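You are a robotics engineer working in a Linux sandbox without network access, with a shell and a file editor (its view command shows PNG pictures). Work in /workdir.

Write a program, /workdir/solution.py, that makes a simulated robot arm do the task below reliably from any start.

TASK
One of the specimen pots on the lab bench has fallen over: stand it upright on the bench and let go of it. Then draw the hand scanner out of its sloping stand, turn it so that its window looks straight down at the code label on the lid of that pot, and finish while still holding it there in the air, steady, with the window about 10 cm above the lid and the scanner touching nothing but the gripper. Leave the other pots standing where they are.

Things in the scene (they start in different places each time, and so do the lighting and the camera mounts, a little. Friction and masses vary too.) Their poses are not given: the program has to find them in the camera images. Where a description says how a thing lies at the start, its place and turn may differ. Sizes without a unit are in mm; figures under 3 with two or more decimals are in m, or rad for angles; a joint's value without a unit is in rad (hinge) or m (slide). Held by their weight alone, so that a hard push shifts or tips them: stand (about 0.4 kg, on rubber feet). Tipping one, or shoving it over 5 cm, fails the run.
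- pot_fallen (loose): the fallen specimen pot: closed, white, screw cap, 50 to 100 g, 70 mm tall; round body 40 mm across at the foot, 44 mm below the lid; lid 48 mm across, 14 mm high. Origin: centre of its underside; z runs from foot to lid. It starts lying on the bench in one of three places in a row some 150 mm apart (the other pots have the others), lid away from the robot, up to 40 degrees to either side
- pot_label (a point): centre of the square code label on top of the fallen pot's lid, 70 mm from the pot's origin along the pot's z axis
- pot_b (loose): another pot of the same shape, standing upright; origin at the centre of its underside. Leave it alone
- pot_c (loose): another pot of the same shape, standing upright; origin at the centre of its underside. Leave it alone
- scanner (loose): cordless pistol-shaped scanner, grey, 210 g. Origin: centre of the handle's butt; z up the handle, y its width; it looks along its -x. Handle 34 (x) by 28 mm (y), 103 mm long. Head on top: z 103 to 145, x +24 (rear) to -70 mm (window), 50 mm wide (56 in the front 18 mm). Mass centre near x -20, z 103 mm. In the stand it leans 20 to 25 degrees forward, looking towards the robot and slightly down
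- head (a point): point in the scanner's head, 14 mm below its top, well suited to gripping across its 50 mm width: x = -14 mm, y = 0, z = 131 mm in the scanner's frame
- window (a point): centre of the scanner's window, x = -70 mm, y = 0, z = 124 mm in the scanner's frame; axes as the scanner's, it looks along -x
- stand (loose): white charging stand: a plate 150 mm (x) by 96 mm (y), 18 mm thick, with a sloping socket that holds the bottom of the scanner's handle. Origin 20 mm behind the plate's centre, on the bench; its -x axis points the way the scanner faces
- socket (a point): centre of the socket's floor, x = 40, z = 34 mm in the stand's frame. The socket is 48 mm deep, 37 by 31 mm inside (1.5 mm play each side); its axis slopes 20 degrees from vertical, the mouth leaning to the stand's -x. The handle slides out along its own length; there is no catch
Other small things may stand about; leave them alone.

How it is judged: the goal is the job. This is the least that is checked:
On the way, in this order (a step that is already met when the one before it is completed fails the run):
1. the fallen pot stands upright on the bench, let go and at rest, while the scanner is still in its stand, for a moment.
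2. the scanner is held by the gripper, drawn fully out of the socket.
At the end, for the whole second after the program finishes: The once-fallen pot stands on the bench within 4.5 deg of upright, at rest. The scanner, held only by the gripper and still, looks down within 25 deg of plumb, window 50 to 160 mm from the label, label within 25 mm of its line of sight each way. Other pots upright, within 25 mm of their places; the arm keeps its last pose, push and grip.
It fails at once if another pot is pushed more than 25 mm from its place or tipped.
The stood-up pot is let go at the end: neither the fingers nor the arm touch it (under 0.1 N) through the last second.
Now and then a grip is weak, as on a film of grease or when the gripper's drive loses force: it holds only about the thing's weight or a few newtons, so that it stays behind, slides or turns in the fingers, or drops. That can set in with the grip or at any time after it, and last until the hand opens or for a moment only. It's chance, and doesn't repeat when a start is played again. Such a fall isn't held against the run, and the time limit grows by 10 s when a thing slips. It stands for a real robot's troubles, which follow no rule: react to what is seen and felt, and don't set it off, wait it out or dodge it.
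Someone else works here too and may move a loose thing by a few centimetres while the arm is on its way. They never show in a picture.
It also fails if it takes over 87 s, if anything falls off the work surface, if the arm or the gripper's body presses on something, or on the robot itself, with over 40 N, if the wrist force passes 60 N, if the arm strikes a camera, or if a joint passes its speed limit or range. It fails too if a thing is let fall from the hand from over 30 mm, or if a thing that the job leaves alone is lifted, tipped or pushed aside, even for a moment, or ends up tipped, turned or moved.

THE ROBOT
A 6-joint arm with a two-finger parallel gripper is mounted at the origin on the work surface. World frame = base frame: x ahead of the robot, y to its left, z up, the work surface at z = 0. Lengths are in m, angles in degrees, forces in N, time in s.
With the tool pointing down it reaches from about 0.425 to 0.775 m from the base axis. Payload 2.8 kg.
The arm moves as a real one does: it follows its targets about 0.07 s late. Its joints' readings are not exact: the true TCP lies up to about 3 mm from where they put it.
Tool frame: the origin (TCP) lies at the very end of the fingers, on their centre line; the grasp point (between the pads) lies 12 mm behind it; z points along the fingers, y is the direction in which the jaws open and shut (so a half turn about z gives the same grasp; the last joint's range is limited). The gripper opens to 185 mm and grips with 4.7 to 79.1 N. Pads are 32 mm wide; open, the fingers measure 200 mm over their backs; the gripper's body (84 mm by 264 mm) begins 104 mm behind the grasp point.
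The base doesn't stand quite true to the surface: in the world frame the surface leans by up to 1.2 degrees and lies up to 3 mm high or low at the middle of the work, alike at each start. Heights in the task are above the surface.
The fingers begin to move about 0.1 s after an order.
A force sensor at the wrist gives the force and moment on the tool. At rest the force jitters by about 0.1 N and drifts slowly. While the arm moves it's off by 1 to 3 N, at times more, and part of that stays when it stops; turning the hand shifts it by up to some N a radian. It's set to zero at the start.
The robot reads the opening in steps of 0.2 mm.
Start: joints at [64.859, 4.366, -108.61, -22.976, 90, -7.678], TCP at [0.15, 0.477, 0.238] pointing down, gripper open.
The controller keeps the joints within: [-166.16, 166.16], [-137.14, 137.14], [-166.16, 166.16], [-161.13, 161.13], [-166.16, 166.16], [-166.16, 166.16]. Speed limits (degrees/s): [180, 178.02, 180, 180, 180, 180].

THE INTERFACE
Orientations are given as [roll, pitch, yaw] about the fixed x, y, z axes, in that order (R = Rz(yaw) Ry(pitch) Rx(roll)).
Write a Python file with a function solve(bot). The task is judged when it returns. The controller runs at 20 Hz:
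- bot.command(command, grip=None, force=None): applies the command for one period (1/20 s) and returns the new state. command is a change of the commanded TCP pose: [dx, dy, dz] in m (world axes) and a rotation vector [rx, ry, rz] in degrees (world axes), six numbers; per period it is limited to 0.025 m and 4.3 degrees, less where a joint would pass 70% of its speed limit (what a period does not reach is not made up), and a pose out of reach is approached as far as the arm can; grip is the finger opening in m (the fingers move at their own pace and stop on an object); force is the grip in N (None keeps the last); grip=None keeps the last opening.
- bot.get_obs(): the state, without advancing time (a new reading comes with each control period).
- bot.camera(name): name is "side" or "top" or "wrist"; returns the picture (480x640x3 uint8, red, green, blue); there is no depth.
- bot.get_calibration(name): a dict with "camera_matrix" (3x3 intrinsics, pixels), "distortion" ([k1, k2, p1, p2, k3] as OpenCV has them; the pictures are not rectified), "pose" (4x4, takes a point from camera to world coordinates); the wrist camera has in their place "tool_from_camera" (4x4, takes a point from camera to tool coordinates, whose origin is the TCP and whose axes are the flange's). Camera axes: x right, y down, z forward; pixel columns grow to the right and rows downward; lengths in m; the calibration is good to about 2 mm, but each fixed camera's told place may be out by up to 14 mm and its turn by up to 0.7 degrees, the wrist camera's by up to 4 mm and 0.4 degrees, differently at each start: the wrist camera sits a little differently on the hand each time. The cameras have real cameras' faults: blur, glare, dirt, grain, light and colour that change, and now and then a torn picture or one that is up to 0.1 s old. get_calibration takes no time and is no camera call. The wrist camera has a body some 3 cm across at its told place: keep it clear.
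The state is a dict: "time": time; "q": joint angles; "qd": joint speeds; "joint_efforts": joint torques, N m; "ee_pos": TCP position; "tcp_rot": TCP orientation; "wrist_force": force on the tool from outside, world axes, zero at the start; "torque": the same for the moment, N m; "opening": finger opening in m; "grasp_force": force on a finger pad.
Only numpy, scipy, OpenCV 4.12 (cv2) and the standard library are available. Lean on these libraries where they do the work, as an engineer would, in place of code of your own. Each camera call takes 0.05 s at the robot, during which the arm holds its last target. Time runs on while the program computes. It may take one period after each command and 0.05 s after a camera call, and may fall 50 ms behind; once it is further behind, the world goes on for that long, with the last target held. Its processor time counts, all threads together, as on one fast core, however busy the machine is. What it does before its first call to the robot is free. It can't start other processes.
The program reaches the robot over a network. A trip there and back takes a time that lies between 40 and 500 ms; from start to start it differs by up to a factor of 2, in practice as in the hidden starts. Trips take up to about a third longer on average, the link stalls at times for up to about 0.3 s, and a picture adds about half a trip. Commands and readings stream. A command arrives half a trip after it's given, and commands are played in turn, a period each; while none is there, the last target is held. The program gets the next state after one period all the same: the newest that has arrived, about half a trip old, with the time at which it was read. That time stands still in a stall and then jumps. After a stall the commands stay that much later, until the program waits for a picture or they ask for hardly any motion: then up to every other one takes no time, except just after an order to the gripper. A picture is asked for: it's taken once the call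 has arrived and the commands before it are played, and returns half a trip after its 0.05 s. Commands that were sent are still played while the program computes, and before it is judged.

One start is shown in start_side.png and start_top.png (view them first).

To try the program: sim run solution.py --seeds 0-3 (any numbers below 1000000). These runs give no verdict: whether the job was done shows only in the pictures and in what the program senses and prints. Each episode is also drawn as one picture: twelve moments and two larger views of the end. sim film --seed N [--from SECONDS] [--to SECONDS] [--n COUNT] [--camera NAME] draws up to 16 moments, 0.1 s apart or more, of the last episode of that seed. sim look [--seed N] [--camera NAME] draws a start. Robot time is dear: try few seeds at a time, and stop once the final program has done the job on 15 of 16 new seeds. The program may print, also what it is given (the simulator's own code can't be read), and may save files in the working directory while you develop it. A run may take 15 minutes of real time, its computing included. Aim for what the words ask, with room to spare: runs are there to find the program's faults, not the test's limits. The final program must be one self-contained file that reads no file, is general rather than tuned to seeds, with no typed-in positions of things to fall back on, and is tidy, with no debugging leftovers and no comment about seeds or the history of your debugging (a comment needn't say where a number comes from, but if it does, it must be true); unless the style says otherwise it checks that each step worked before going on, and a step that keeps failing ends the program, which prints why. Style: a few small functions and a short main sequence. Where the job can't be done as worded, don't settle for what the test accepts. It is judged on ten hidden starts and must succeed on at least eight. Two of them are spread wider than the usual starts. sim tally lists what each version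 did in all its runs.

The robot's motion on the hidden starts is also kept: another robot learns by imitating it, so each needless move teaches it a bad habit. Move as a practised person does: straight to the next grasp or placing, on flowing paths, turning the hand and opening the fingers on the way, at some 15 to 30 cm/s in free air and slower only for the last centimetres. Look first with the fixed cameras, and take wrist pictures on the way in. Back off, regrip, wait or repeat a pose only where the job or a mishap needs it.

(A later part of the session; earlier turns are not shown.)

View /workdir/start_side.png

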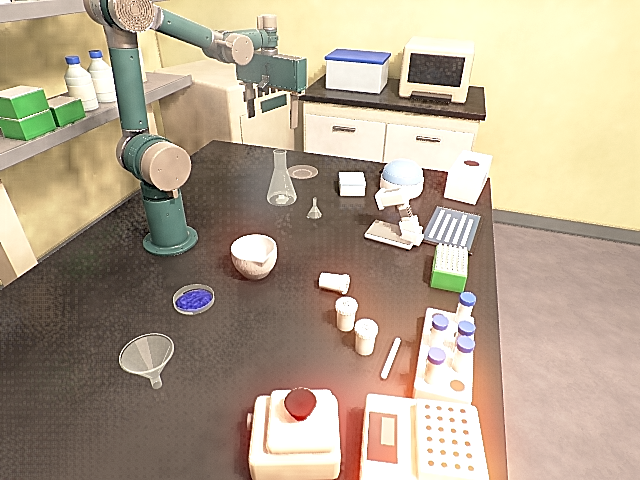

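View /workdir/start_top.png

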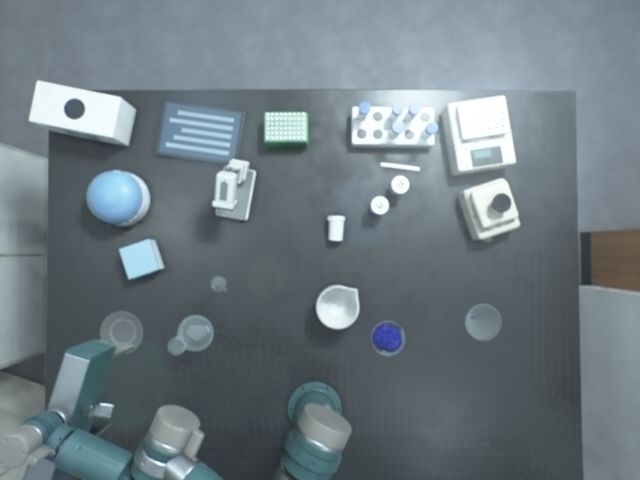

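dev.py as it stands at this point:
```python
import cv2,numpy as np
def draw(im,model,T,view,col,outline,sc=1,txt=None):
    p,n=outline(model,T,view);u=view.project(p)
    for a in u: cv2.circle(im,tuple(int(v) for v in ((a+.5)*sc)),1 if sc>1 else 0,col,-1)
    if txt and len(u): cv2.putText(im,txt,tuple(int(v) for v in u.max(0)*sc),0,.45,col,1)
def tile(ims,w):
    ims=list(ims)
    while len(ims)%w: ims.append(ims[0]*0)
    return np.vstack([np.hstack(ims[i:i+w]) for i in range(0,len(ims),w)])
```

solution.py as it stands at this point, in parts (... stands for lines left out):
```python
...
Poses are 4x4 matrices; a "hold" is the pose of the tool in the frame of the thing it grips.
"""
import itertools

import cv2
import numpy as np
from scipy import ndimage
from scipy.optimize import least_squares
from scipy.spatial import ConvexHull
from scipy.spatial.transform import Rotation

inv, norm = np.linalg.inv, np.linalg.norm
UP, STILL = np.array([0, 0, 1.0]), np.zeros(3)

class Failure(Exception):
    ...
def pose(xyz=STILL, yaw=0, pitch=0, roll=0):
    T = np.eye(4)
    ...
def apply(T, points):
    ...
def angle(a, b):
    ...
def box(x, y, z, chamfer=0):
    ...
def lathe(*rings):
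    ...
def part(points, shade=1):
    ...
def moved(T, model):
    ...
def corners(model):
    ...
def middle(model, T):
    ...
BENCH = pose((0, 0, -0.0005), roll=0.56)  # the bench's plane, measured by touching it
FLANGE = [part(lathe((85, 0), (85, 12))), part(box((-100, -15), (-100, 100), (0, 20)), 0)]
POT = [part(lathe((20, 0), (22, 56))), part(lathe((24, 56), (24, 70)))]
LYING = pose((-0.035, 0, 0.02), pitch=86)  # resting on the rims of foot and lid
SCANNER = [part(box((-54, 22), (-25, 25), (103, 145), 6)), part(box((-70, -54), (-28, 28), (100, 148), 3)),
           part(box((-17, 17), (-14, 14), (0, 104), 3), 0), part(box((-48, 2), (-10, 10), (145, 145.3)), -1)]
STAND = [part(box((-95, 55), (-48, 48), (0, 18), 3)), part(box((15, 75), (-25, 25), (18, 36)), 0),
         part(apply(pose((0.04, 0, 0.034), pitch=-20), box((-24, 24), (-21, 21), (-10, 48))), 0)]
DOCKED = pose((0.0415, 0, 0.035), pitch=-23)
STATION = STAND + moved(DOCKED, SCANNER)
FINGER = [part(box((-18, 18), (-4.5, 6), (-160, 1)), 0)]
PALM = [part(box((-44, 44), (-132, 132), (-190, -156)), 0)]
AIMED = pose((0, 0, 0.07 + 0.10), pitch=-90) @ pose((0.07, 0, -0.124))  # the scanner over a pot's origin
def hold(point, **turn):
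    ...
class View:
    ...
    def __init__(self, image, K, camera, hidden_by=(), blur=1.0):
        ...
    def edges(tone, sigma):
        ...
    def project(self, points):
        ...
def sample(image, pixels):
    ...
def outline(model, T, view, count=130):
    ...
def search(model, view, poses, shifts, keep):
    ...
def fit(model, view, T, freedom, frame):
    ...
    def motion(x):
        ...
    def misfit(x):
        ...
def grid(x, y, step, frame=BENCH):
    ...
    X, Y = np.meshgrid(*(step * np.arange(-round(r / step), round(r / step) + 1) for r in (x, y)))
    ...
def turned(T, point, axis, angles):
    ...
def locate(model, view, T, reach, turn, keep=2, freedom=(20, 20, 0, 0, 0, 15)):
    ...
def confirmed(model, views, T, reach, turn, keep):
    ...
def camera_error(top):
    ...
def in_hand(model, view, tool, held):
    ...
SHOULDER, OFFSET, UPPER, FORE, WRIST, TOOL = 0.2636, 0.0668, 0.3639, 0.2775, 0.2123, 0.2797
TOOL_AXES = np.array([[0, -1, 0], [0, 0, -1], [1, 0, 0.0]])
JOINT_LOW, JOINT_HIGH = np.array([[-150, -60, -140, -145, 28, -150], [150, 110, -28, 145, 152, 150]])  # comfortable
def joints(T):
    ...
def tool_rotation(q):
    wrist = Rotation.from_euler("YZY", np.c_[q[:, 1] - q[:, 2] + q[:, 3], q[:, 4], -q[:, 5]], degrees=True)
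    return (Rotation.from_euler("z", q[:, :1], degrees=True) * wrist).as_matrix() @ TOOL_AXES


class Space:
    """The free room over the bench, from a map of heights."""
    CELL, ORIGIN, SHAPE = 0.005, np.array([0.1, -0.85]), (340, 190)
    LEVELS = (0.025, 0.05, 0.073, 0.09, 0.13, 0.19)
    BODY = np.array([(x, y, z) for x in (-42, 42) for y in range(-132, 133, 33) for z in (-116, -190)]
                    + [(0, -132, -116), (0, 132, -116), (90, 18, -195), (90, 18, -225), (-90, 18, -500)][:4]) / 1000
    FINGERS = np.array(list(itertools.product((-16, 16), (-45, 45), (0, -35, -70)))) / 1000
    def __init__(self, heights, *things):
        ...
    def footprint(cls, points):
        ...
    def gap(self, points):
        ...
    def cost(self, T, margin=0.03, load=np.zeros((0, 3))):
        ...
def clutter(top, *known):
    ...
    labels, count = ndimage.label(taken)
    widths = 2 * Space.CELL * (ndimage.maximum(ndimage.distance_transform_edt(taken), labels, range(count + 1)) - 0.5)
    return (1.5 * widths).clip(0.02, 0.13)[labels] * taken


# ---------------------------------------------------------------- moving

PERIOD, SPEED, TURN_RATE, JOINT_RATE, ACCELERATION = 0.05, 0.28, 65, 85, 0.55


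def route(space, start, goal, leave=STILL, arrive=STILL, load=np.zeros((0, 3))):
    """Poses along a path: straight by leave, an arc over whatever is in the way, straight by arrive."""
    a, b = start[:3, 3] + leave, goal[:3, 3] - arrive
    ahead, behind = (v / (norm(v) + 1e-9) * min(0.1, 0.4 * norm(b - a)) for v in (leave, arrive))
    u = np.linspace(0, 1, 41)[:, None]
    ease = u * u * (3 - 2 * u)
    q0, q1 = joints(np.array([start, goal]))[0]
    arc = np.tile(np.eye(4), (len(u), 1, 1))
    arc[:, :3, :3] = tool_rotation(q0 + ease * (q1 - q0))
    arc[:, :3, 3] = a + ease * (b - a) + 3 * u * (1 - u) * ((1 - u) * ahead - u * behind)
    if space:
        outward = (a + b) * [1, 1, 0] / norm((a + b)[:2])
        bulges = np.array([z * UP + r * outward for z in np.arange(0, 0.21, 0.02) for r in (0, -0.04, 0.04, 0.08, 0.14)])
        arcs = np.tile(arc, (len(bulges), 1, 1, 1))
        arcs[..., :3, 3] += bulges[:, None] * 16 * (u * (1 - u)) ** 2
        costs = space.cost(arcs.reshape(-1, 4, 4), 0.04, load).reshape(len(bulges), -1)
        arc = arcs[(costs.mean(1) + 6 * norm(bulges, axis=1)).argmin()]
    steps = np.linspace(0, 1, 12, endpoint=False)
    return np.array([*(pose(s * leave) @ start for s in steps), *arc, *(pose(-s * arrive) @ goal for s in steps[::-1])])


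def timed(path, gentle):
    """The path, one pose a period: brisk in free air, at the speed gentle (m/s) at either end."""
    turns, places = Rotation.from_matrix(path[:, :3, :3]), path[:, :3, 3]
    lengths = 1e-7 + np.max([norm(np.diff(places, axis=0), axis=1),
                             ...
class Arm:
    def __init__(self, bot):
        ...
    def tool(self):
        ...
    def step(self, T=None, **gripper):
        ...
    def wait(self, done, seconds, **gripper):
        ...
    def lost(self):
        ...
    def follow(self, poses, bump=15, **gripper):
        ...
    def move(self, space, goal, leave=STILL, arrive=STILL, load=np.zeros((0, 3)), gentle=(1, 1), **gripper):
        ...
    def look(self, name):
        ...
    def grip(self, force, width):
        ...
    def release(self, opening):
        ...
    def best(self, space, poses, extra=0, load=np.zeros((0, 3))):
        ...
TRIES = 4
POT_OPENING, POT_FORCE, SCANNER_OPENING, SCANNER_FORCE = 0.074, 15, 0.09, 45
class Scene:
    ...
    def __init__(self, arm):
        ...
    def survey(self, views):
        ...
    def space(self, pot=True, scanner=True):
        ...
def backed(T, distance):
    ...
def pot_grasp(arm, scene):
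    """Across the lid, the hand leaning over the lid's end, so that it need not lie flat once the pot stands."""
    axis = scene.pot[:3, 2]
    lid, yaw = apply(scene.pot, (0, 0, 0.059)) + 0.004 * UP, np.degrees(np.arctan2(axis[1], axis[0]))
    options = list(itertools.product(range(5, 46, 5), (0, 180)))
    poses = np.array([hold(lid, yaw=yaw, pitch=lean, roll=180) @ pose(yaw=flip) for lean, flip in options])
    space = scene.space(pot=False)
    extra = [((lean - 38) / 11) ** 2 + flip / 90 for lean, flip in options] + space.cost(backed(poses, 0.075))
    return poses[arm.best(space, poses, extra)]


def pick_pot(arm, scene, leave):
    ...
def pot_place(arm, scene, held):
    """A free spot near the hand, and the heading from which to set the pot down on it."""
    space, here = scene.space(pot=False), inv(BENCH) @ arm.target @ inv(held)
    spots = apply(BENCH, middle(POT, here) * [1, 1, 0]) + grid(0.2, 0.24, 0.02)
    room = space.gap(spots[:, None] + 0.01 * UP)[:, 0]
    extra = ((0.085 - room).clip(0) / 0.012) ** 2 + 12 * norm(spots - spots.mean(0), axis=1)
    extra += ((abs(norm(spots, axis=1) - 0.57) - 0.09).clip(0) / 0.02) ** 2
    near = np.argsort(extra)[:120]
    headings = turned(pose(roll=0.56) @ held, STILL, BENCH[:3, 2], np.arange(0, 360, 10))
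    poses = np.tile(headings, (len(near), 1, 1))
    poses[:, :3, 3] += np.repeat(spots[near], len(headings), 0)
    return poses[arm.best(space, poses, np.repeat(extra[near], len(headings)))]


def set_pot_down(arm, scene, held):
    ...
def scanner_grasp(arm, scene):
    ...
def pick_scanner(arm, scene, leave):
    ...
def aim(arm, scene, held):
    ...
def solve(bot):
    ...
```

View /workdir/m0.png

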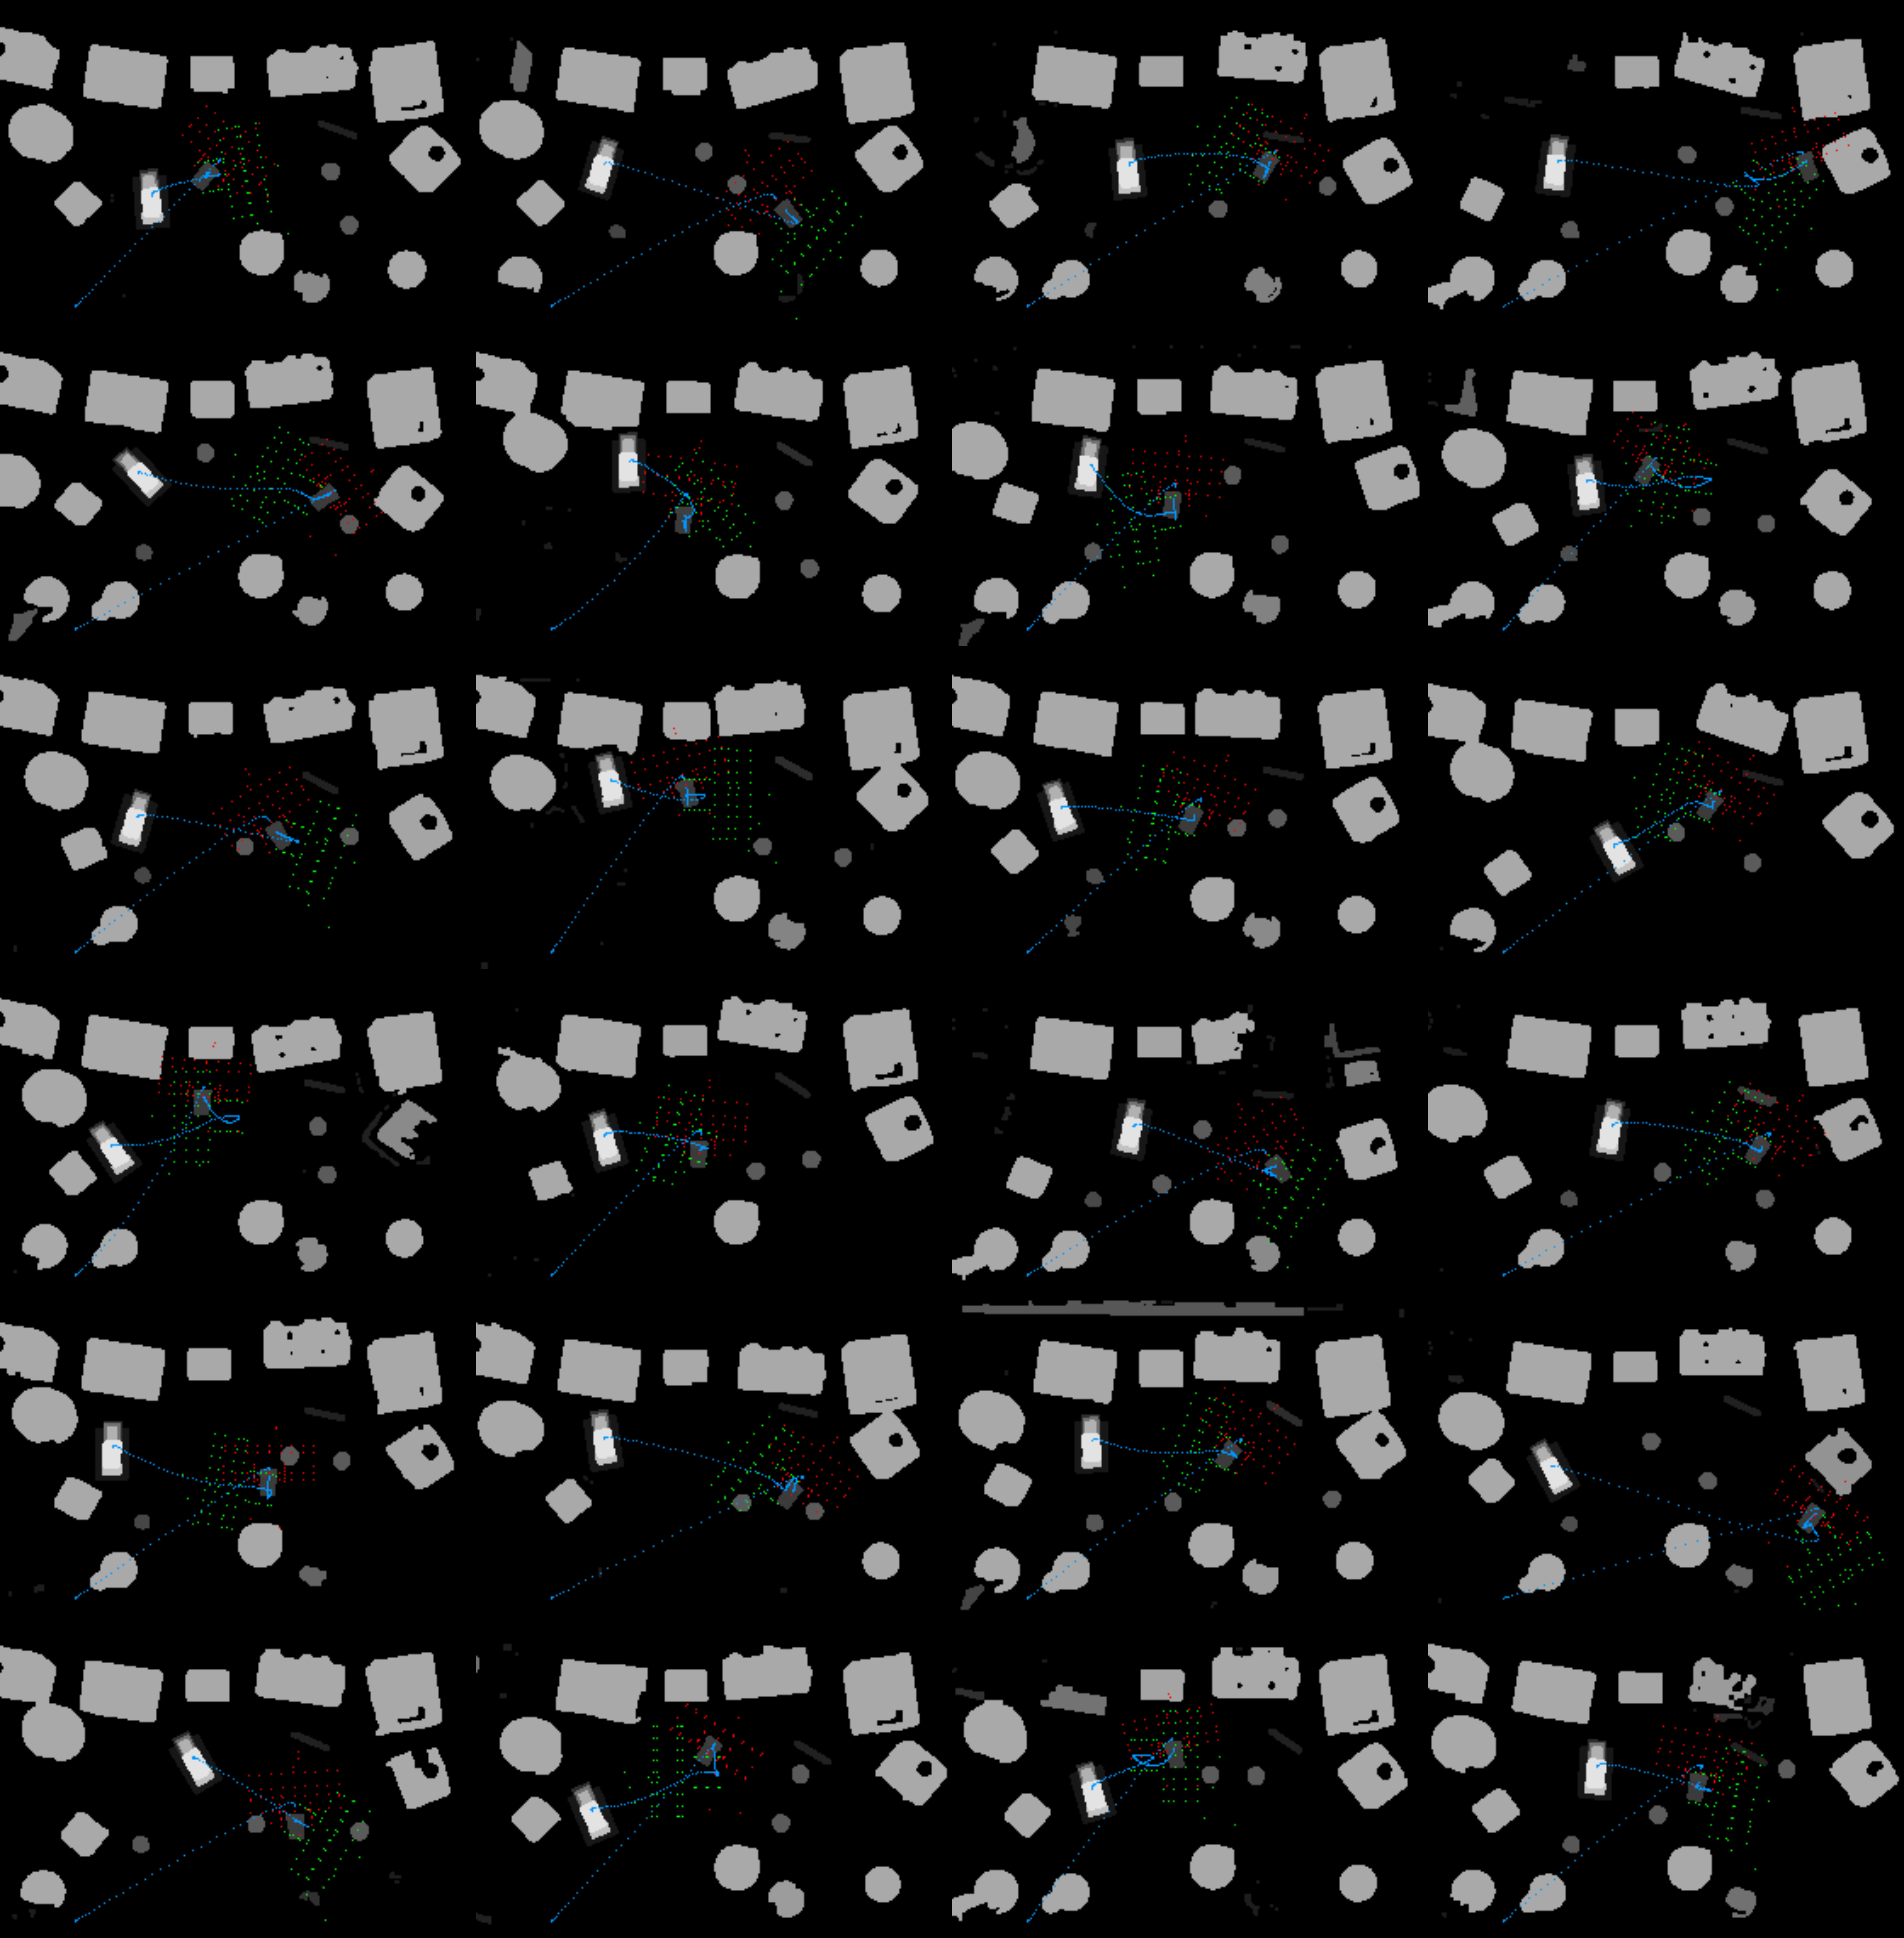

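```bash
cd /workdir; python3 - <<'E'
s=open('solution.py').read()
a=s.index("    u = np.linspace(0, 1, 41)");b=s.index("    steps = np.linspace(0, 1, 12")
s=s[:a]+'''    q0, q1 = joints(np.array([start, goal]))[0]
    controls = np.array([a, a + ahead, (2 * a + b) / 3 + ahead, (a + 2 * b) / 3 - behind, b - behind, b])

    def arcs(options, count):
        u = np.linspace(0, 1, count)
        points = np.tile(controls[:, None], (1, len(options), 1))
        points[2:4] += [options[:, [0, 1, 2]], options[:, [0, 1, 3]]]
        late = u ** (1 + options[:, 4:]).clip(1)
        poses = np.tile(np.eye(4), (len(options) * count, 1, 1))
        poses[:, :3, 3] = BPoly(points[:, None], [0, 1])(u).transpose(1, 0, 2).reshape(-1, 3)
        poses[:, :3, :3] = tool_rotation(q0 + np.outer(late * late * (3 - 2 * late), q1 - q0))
        return poses

    best = 0
    if space:
        costs = space.cost(arcs(DETOURS, 25), 0.04, load).reshape(len(DETOURS), -1)
        best = np.argmin(costs.mean(1) + abs(DETOURS) @ [2, 2, 1, 1, 0.1])
    arc = arcs(DETOURS[[best]], 81)
'''+s[b:]
s=s.replace("min(0.1, 0.4 * norm(b - a))","min(0.06, 0.25 * norm(b - a))").replace("from scipy.optimize","from scipy.interpolate import BPoly\nfrom scipy.optimize")
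s=s.replace("0.28, 65, 85, 0.55\n",'''0.28, 65, 85, 0.55
DETOURS = np.array([(*aside, *rest) for aside in ((0, 0), (0.1, 0), (-0.1, 0), (0, 0.1), (0, -0.1))  # x, y,
                    for rest in itertools.product((0, 0.05, 0.11, 0.2, 0.32), (0, 0.05, 0.12, 0.24), (0, 0.8))])  # z, z, late turn
''').replace("range(5, 46, 5)","range(10, 46, 5)")
s=s.replace("    return poses[arm.best(space, poses, np.repeat(extra[near], len(headings)))]","    away = space.cost(pose(0.04 * UP) @ backed(poses, 0.07), 0.05)\n    return poses[arm.best(space, poses, np.repeat(extra[near], len(headings)) + away / 2)]")
s=s.replace("(90, 18, -225), (-90, 18, -500)][:4])","(90, 18, -225)])")
open('solution.py','w').write(s)
E
OMP_NUM_THREADS=1 python3 t3.py | sed 's/np.float64//g' | cut -c1-220
cat > wrap.py <<'E'

import pickle as _pk, time as _tm, os as _os
_rec=dict(log=[],pics=[],fits=[],pots=[]);_solve=solve;_A=[None]
class _Bot:
    def __init__(s,b):s.b=b
    def get_obs(s):return s.b.get_obs()
    def get_calibration(s,n):return s.b.get_calibration(n)
    def command(s,c,**k):
        o=s.b.command(c,**k);_rec['log'].append(dict(o,c=c,k=k));return o
    def camera(s,n):
        im=s.b.camera(n);_rec['pics'].append((n,im,s.b.get_calibration(n),s.b.get_obs()));return im
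def _t():return '%5.1f'%_A[0].get_obs()['time']
def _w(name,fmt):
    f=globals()[name]
    def g(*a,**k):
        r=f(*a,**k);m=fmt(a,r)
        if m:print(_t(),name,m)
        return r
    globals()[name]=g
def _nm(m):return 'POT' if m is POT else 'STATION' if m is STATION else 'SCANNER' if m is SCANNER else 'STAND' if m is STAND else 'X'
def _f(a,r):
    m,v,T=a[:3]
    if v.hidden_by and r:
        _rec['fits'].append((m,v.image,v.K,v.camera,v.hidden_by[:],r[0][1],r[0][0]))
        return '%s q=%s shift=%s turn=%.1f'%(_nm(m),[round(float(x[0]),2) for x in r],((middle(m,r[0][1])-middle(m,T))*1e3).round(),np.degrees(Rotation.from_matrix((r[0][1]@inv(T))[:3,:3]).magnitude()))
_w('locate',_f)
def _g(a,r):
    m,v,tool,held=a[:4];_rec['fits'].append((m,v.image,v.K,v.camera,v.hidden_by[:],tool@inv(r[1]),r[0]));D=inv(held)@r[1];P=pose((0,0,-.012));D=inv(P)@D@P
    return '%s q=%.2f d=%s rot=%s'%(_nm(m),r[0],(D[:3,3]*1e3).round(1),Rotation.from_matrix(D[:3,:3]).as_rotvec(degrees=True).round(1))
_w('in_hand',_g)
def _m(name,fmt):
    f=getattr(Arm,name)
    def g(s,*a,**k):
        r=f(s,*a,**k);m=fmt(s,a,k,r)
        if m:print(_t(),name,m)
        return r
    setattr(Arm,name,g)
_m('grip',lambda s,a,k,r:'%s open=%.1f F=%.1f lean=%.0f'%(r,s.state['opening']*1e3,s.state['grasp_force'],angle(-UP,s.target[:3,2])))
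_m('follow',lambda s,a,k,r:('STOP left=%.1fmm dF=%s open=%.1f F=%.1f'%(norm(a[0][-1][:3,3]-s.target[:3,3])*1e3,(s.forces[-1]-s.forces[0]).round(1),s.state['opening']*1e3,s.state['grasp_force'])) if not r else ('held open=%.1f F=%.1f'%(s.state['opening']*1e3,s.state['grasp_force']) if s.holding and (s.state['grasp_force']<10 or s.state['opening']<.046) else ''))
def solve(bot):
    _A[0]=bot
    try:_solve(_Bot(bot))
    finally:
        b=_Bot(bot);b.camera('side');b.camera('top')
        n='/workdir/d/r%d_%d.pkl'%(_tm.time()*1e3%1e10,_os.getpid());_pk.dump(_rec,open(n,'wb'));print('REC',n,bot.get_obs()['q'].round())
E
cat > go.py <<'E'
import sys,subprocess,re,os,pickle,cv2,numpy as np
from solution import *;from dev import *
open('run.py','w').write(open('solution.py').read()+open('wrap.py').read())
out=subprocess.run(['sim','run','run.py','--seeds',sys.argv[1]],capture_output=True,text=True);out=out.stdout+out.stderr
print(re.sub(r'REC \S+','q_end',out).replace("(forces smoothed over 0.04 s; joint_speed as a share of its limit)",""));rows=[]
for s,n in re.findall(r'seed (\d+): .*?REC (\S+)',out,re.S):
    os.rename(n,f'd/R{s}.pkl');r=pickle.load(open(f'd/R{s}.pkl','rb'));ims=[]
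    for m,im,K,cam,h,T,q in r['fits'][:7]:
        v=View(im,K,cam,h);o=im[:,:,::-1].copy();draw(o,m,T,v,(0,0,255),outline,1.0001);c=np.clip(v.project(middle(m,T)).astype(int),[130,150],[510,330]);o=o[c[1]-150:c[1]+150,c[0]-125:c[0]+125].copy();cv2.putText(o,'%s %.2f'%(s,q),(3,15),0,.5,(0,255,0),1);ims.append(o)
    ims+=[np.zeros((300,250,3),'uint8')]*(7-len(ims));ims.append(r['pics'][-2][1][90:390,210:460,::-1]);rows.append(np.hstack(ims))
if rows:cv2.imwrite('m0.png',np.vstack(rows))
E
python3 go.py 0-2
```

View /workdir/m0.png

```text
0 t 0.79 0.08 0.18 1 [-6. -9.] lean 35 cost [0. 0.] [[ -18.   37. -105.  -21.  134. -131.]] pathcost [(0.0), (0.0), (0.0)] zmax [(0.24), (0.08), (0.24)] [3.1, 3.15, 2.8] 17
1 t 0.75 0.08 0.17 1 [ 10. -18.] lean 40 cost [2.9 0. ] [[ -60.   30. -132.  -53.  133. -117.]] pathcost [(0.0), (2.9), (0.0)] zmax [(0.24), (0.08), (0.25)] [3.45, 2.3, 3.25] 17
2 t 0.72 0.07 0.17 1 [-11.  -5.] lean 25 cost [0.1 0. ] [[ -7.  52. -77.  -4.  37. 131.]] pathcost [(0.0), (0.1), (0.1)] zmax [(0.24), (0.1), (0.24)] [3.9, 2.7, 3.2] 17
3 t 0.91 0.08 0.18 1 [1. 9.] lean 20 cost [9.1 0.4] [[-24.  54. -82. -14.  29. 125.]] pathcost [(1.6), (9.1), (2.5)] zmax [(0.24), (0.11), (0.26)] [4.3, 3.35, 3.6] 17
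4 t 0.87 0.08 0.18 1 [10. -8.] lean 15 cost [2.1 0. ] [[ -6.  50. -82.   8.  31. 145.]] pathcost [(0.0), (2.1), (0.5)] zmax [(0.24), (0.11), (0.26)] [3.9, 2.65, 3.8] 17
5 t 0.74 0.08 0.18 1 [-1. -7.] lean 45 cost [3.1 0.1] [[ -14.   31. -106.  -16.  119. -142.]] pathcost [(1.5), (3.1), (0.1)] zmax [(0.25), (0.08), (0.25)] [3.15, 3.0, 2.95] 12
6 t 0.84 0.08 0.18 1 [10.  9.] lean 30 cost [0.2 0.2] [[ -24.   38. -100.   -8.  134. -141.]] pathcost [(0.0), (0.2), (0.2)] zmax [(0.24), (0.12), (0.25)] [3.0, 2.9, 3.0] 12
7 t 0.98 0.08 0.18 1 [-1.  7.] lean 20 cost [0.9 1.1] [[ -21.   51. -102.  -40.  155. -115.]] pathcost [(0.0), (0.9), (1.1)] zmax [(0.25), (0.09), (0.24)] [3.35, 2.95, 2.8] 17
8 t 0.73 0.07 0.18 1 [2. 4.] lean 35 cost [0. 0.] [[ -47.   34. -115.  -30.  134. -128.]] pathcost [(0.0), (0.0), (0.0)] zmax [(0.24), (0.08), (0.25)] [3.3, 2.4, 2.95] 17
9 t 0.89 0.09 0.16 1 [-14. -10.] lean 25 cost [0.1 0. ] [[ -22.   47. -106.  -43.  149. -113.]] pathcost [(0.0), (0.1), (0.0)] zmax [(0.24), (0.08), (0.25)] [3.15, 2.5, 2.6] 7
10 t 0.72 0.07 0.18 1 [ 3. -5.] lean 35 cost [0. 0.] [[ 13.  41. -99. -25.  45. 125.]] pathcost [(0.0), (0.0), (0.0)] zmax [(0.24), (0.08), (0.25)] [3.3, 2.6, 3.05] 12
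11 t 0.69 0.07 0.17 1 [0. 0.] lean 25 cost [0. 0.] [[  1.  53. -70.  10.  42. 141.]] pathcost [(0.0), (0.0), (3.1)] zmax [(0.24), (0.09), (0.29)] [3.7, 2.75, 3.6] 17
12 t 0.74 0.08 0.17 1 [ -2. -12.] lean 20 cost [11.5  0.1] [[ -25.   46. -106.  -32.  153. -123.]] pathcost [(1.7), (11.5), (0.1)] zmax [(0.24), (0.18), (0.25)] [3.3, 2.85, 2.7] 17
13 t 0.70 0.07 0.17 1 [-10. -11.] lean 35 cost [0. 0.] [[ -22.   37. -104.  -17.  132. -134.]] pathcost [(0.0), (0.0), (0.0)] zmax [(0.24), (0.08), (0.25)] [3.0, 2.8, 2.75] 17
14 t 0.72 0.07 0.17 1 [ 2. -8.] lean 40 cost [0. 0.] [[ -55.   33. -118.  -37.  131. -123.]] pathcost [(0.0), (0.0), (0.0)] zmax [(0.24), (0.08), (0.24)] [3.65, 2.3, 2.7] 17
15 t 0.82 0.09 0.22 1 [ 2. -4.] lean 30 cost [0. 0.] [[-13.  47. -95. -29.  38. 119.]] pathcost [(0.0), (0.0), (0.0)] zmax [(0.24), (0.09), (0.24)] [4.05, 2.65, 3.0] 17
16 t 0.79 0.08 0.15 1 [10. 10.] lean 15 cost [3.5 0. ] [[  10.   42. -107.  -14.   28.  138.]] pathcost [(2.1), (3.5), (14.6)] zmax [(0.24), (0.08), (0.25)] [3.25, 2.9, 3.2] 17
17 t 0.74 0.07 0.16 1 [ 15. -14.] lean 35 cost [1. 0.] [[-10.  41. -96. -15.  48. 132.]] pathcost [(0.0), (1.0), (0.0)] zmax [(0.24), (0.12), (0.25)] [3.75, 2.75, 3.3] 12
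18 t 0.69 0.07 0.15 1 [-6. -6.] lean 30 cost [0. 0.] [[  1.  48. -89. -18.  40. 125.]] pathcost [(0.0), (0.0), (2.2)] zmax [(0.24), (0.1), (0.24)] [3.6, 2.55, 3.05] 17
19 t 0.68 0.08 0.17 1 [-13.  -8.] lean 10 cost [1.2 1.1] [[ -81.   49.  -89.    8.  155. -148.]] pathcost [(0.0), (1.2), (1.4)] zmax [(0.24), (0.1), (0.28)] [4.25, 2.8, 4.15] 17
20 t 0.72 0.07 0.16 1 [ 8. 15.] lean 35 cost [0. 0.] [[ -54.   31. -126.  -39.  136. -125.]] pathcost [(0.0), (0.0), (0.0)] zmax [(0.24), (0.08), (0.24)] [3.45, 2.5, 2.55] 17
21 t 0.69 0.07 0.16 1 [ -9. -14.] lean 10 cost [7.6 0.5] [[ 11.  56. -71.  18.  26. 148.]] pathcost [(0.0), (7.6), (0.9)] zmax [(0.24), (0.2), (0.28)] [3.4, 2.8, 3.45] 17
22 t 0.70 0.07 0.17 1 [8. 1.] lean 20 cost [0.  0.4] [[ -14.   51.  -92.  -26.  153. -121.]] pathcost [(0.0), (0.3), (0.4)] zmax [(0.24), (0.1), (0.24)] [3.35, 2.65, 2.95] 17
23 t 0.71 0.07 0.17 1 [-0.  3.] lean 35 cost [0. 0.] [[ -38.   39. -103.  -22.  134. -130.]] pathcost [(1.6), (0.0), (0.0)] zmax [(0.24), (0.1), (0.24)] [3.55, 2.7, 2.7] 17
seed 0: ran (22.84 s, 1.52 s of it while the program computed)
  peaks : {'wrist_N': 7.84, 'joint_speed': 0.46}
  printed:
      4.8 locate POT q=[0.65, 0.38] shift=[-6.  6.  0.] turn=0.3
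      6.4 grip True open=47.7 F=15.0 lean=40
     10.0 in_hand POT q=0.55 d=[-2.5 -1.4  1.2] rot=[0.4 2.  0.3]
     11.6 follow STOP left=3.9mm dF=[-1.7 -0.3  6.9] open=47.7 F=15.0
     15.1 locate STATION q=[0.57, 0.42] shift=[-7.  3. -0.] turn=0.2
     16.7 grip True open=49.7 F=45.0 lean=22
     19.7 in_hand SCANNER q=0.56 d=[-1.2 -2.1  1.3] rot=[-0.2 -1.  -0.3]
     19.7 locate POT q=[0.89, 0.0] shift=[-3.  6.  0.] turn=2.2
     21.2 in_hand SCANNER q=0.65 d=[-0.   0.1 -0.3] rot=[ 0.1  0.1 -0.2]
    q_end [  24.   20. -126.  -66.   47.   75.]
seed 1: ran (24.73 s, 1.37 s of it while the program computed)
  peaks : {'wrist_N': 3.62, 'joint_speed': 0.42}
  printed:
      4.7 locate POT q=[0.92, 0.36] shift=[-2. -5. -0.] turn=0.4
      6.2 grip True open=47.7 F=15.0 lean=40
      9.1 in_hand POT q=0.90 d=[  7.2   2.4 -13. ] rot=[  0.5 -33.5   0.2]
     11.0 in_hand POT q=0.93 d=[-0.1  0.3  1.8] rot=[ 0.4 -0.6  0.1]
     16.6 locate STATION q=[0.7, 0.52] shift=[-1.  0. -2.] turn=0.7
     18.2 grip True open=49.9 F=44.7 lean=22
     21.5 in_hand SCANNER q=0.80 d=[-0.5  1.6  2.2] rot=[ 0.7 -0.9 -1.1]
     21.5 locate POT q=[0.98, 0.0] shift=[ -8. -37.  -0.] turn=2.2
     23.1 in_hand SCANNER q=0.77 d=[ 0.1 -0.  -0.1] rot=[ 0.2  0.1 -0.1]
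    q_end [ -16.   12. -129.  -53.   46.   87.]
seed 2: ran (24.72 s, 1.54 s of it while the program computed)
  peaks : {'wrist_N': 9.16, 'joint_speed': 0.43}; upsets: ['pot_fallen was moved 19 mm at 4.2 s']
  printed:
      5.6 locate POT q=[0.78, 0.29] shift=[10. -7. -0.] turn=0.3
      7.2 grip True open=47.7 F=15.0 lean=25
     10.6 in_hand POT q=0.84 d=[-0.6 -2.  -0.4] rot=[-0.2  0.2 -0.6]
     12.2 follow STOP left=3.8mm dF=[-1.4  1.3  5.9] open=47.7 F=15.0
     16.2 locate STATION q=[0.72, 0.4] shift=[-5. -4. -1.] turn=0.7
     17.9 grip True open=49.7 F=44.8 lean=21
     21.3 in_hand SCANNER q=0.78 d=[ 0.  -1.6 -0.1] rot=[-0.7 -0.1  0.3]
     21.4 locate POT q=[0.97, 0.0] shift=[-1.  1.  0.] turn=2.4
     23.0 in_hand SCANNER q=0.71 d=[-0.1  0.  -0.1] rot=[-0.3  0.4  0.1]
    q_end [ -11.   27. -114.  -61.   46.   75.]
seed 0 drawn, picture: /workdir/pics/film_31_0.png
seed 1 drawn, picture: /workdir/pics/film_31_1.png
seed 2 drawn, picture: /workdir/pics/film_31_2.png
3 run
```

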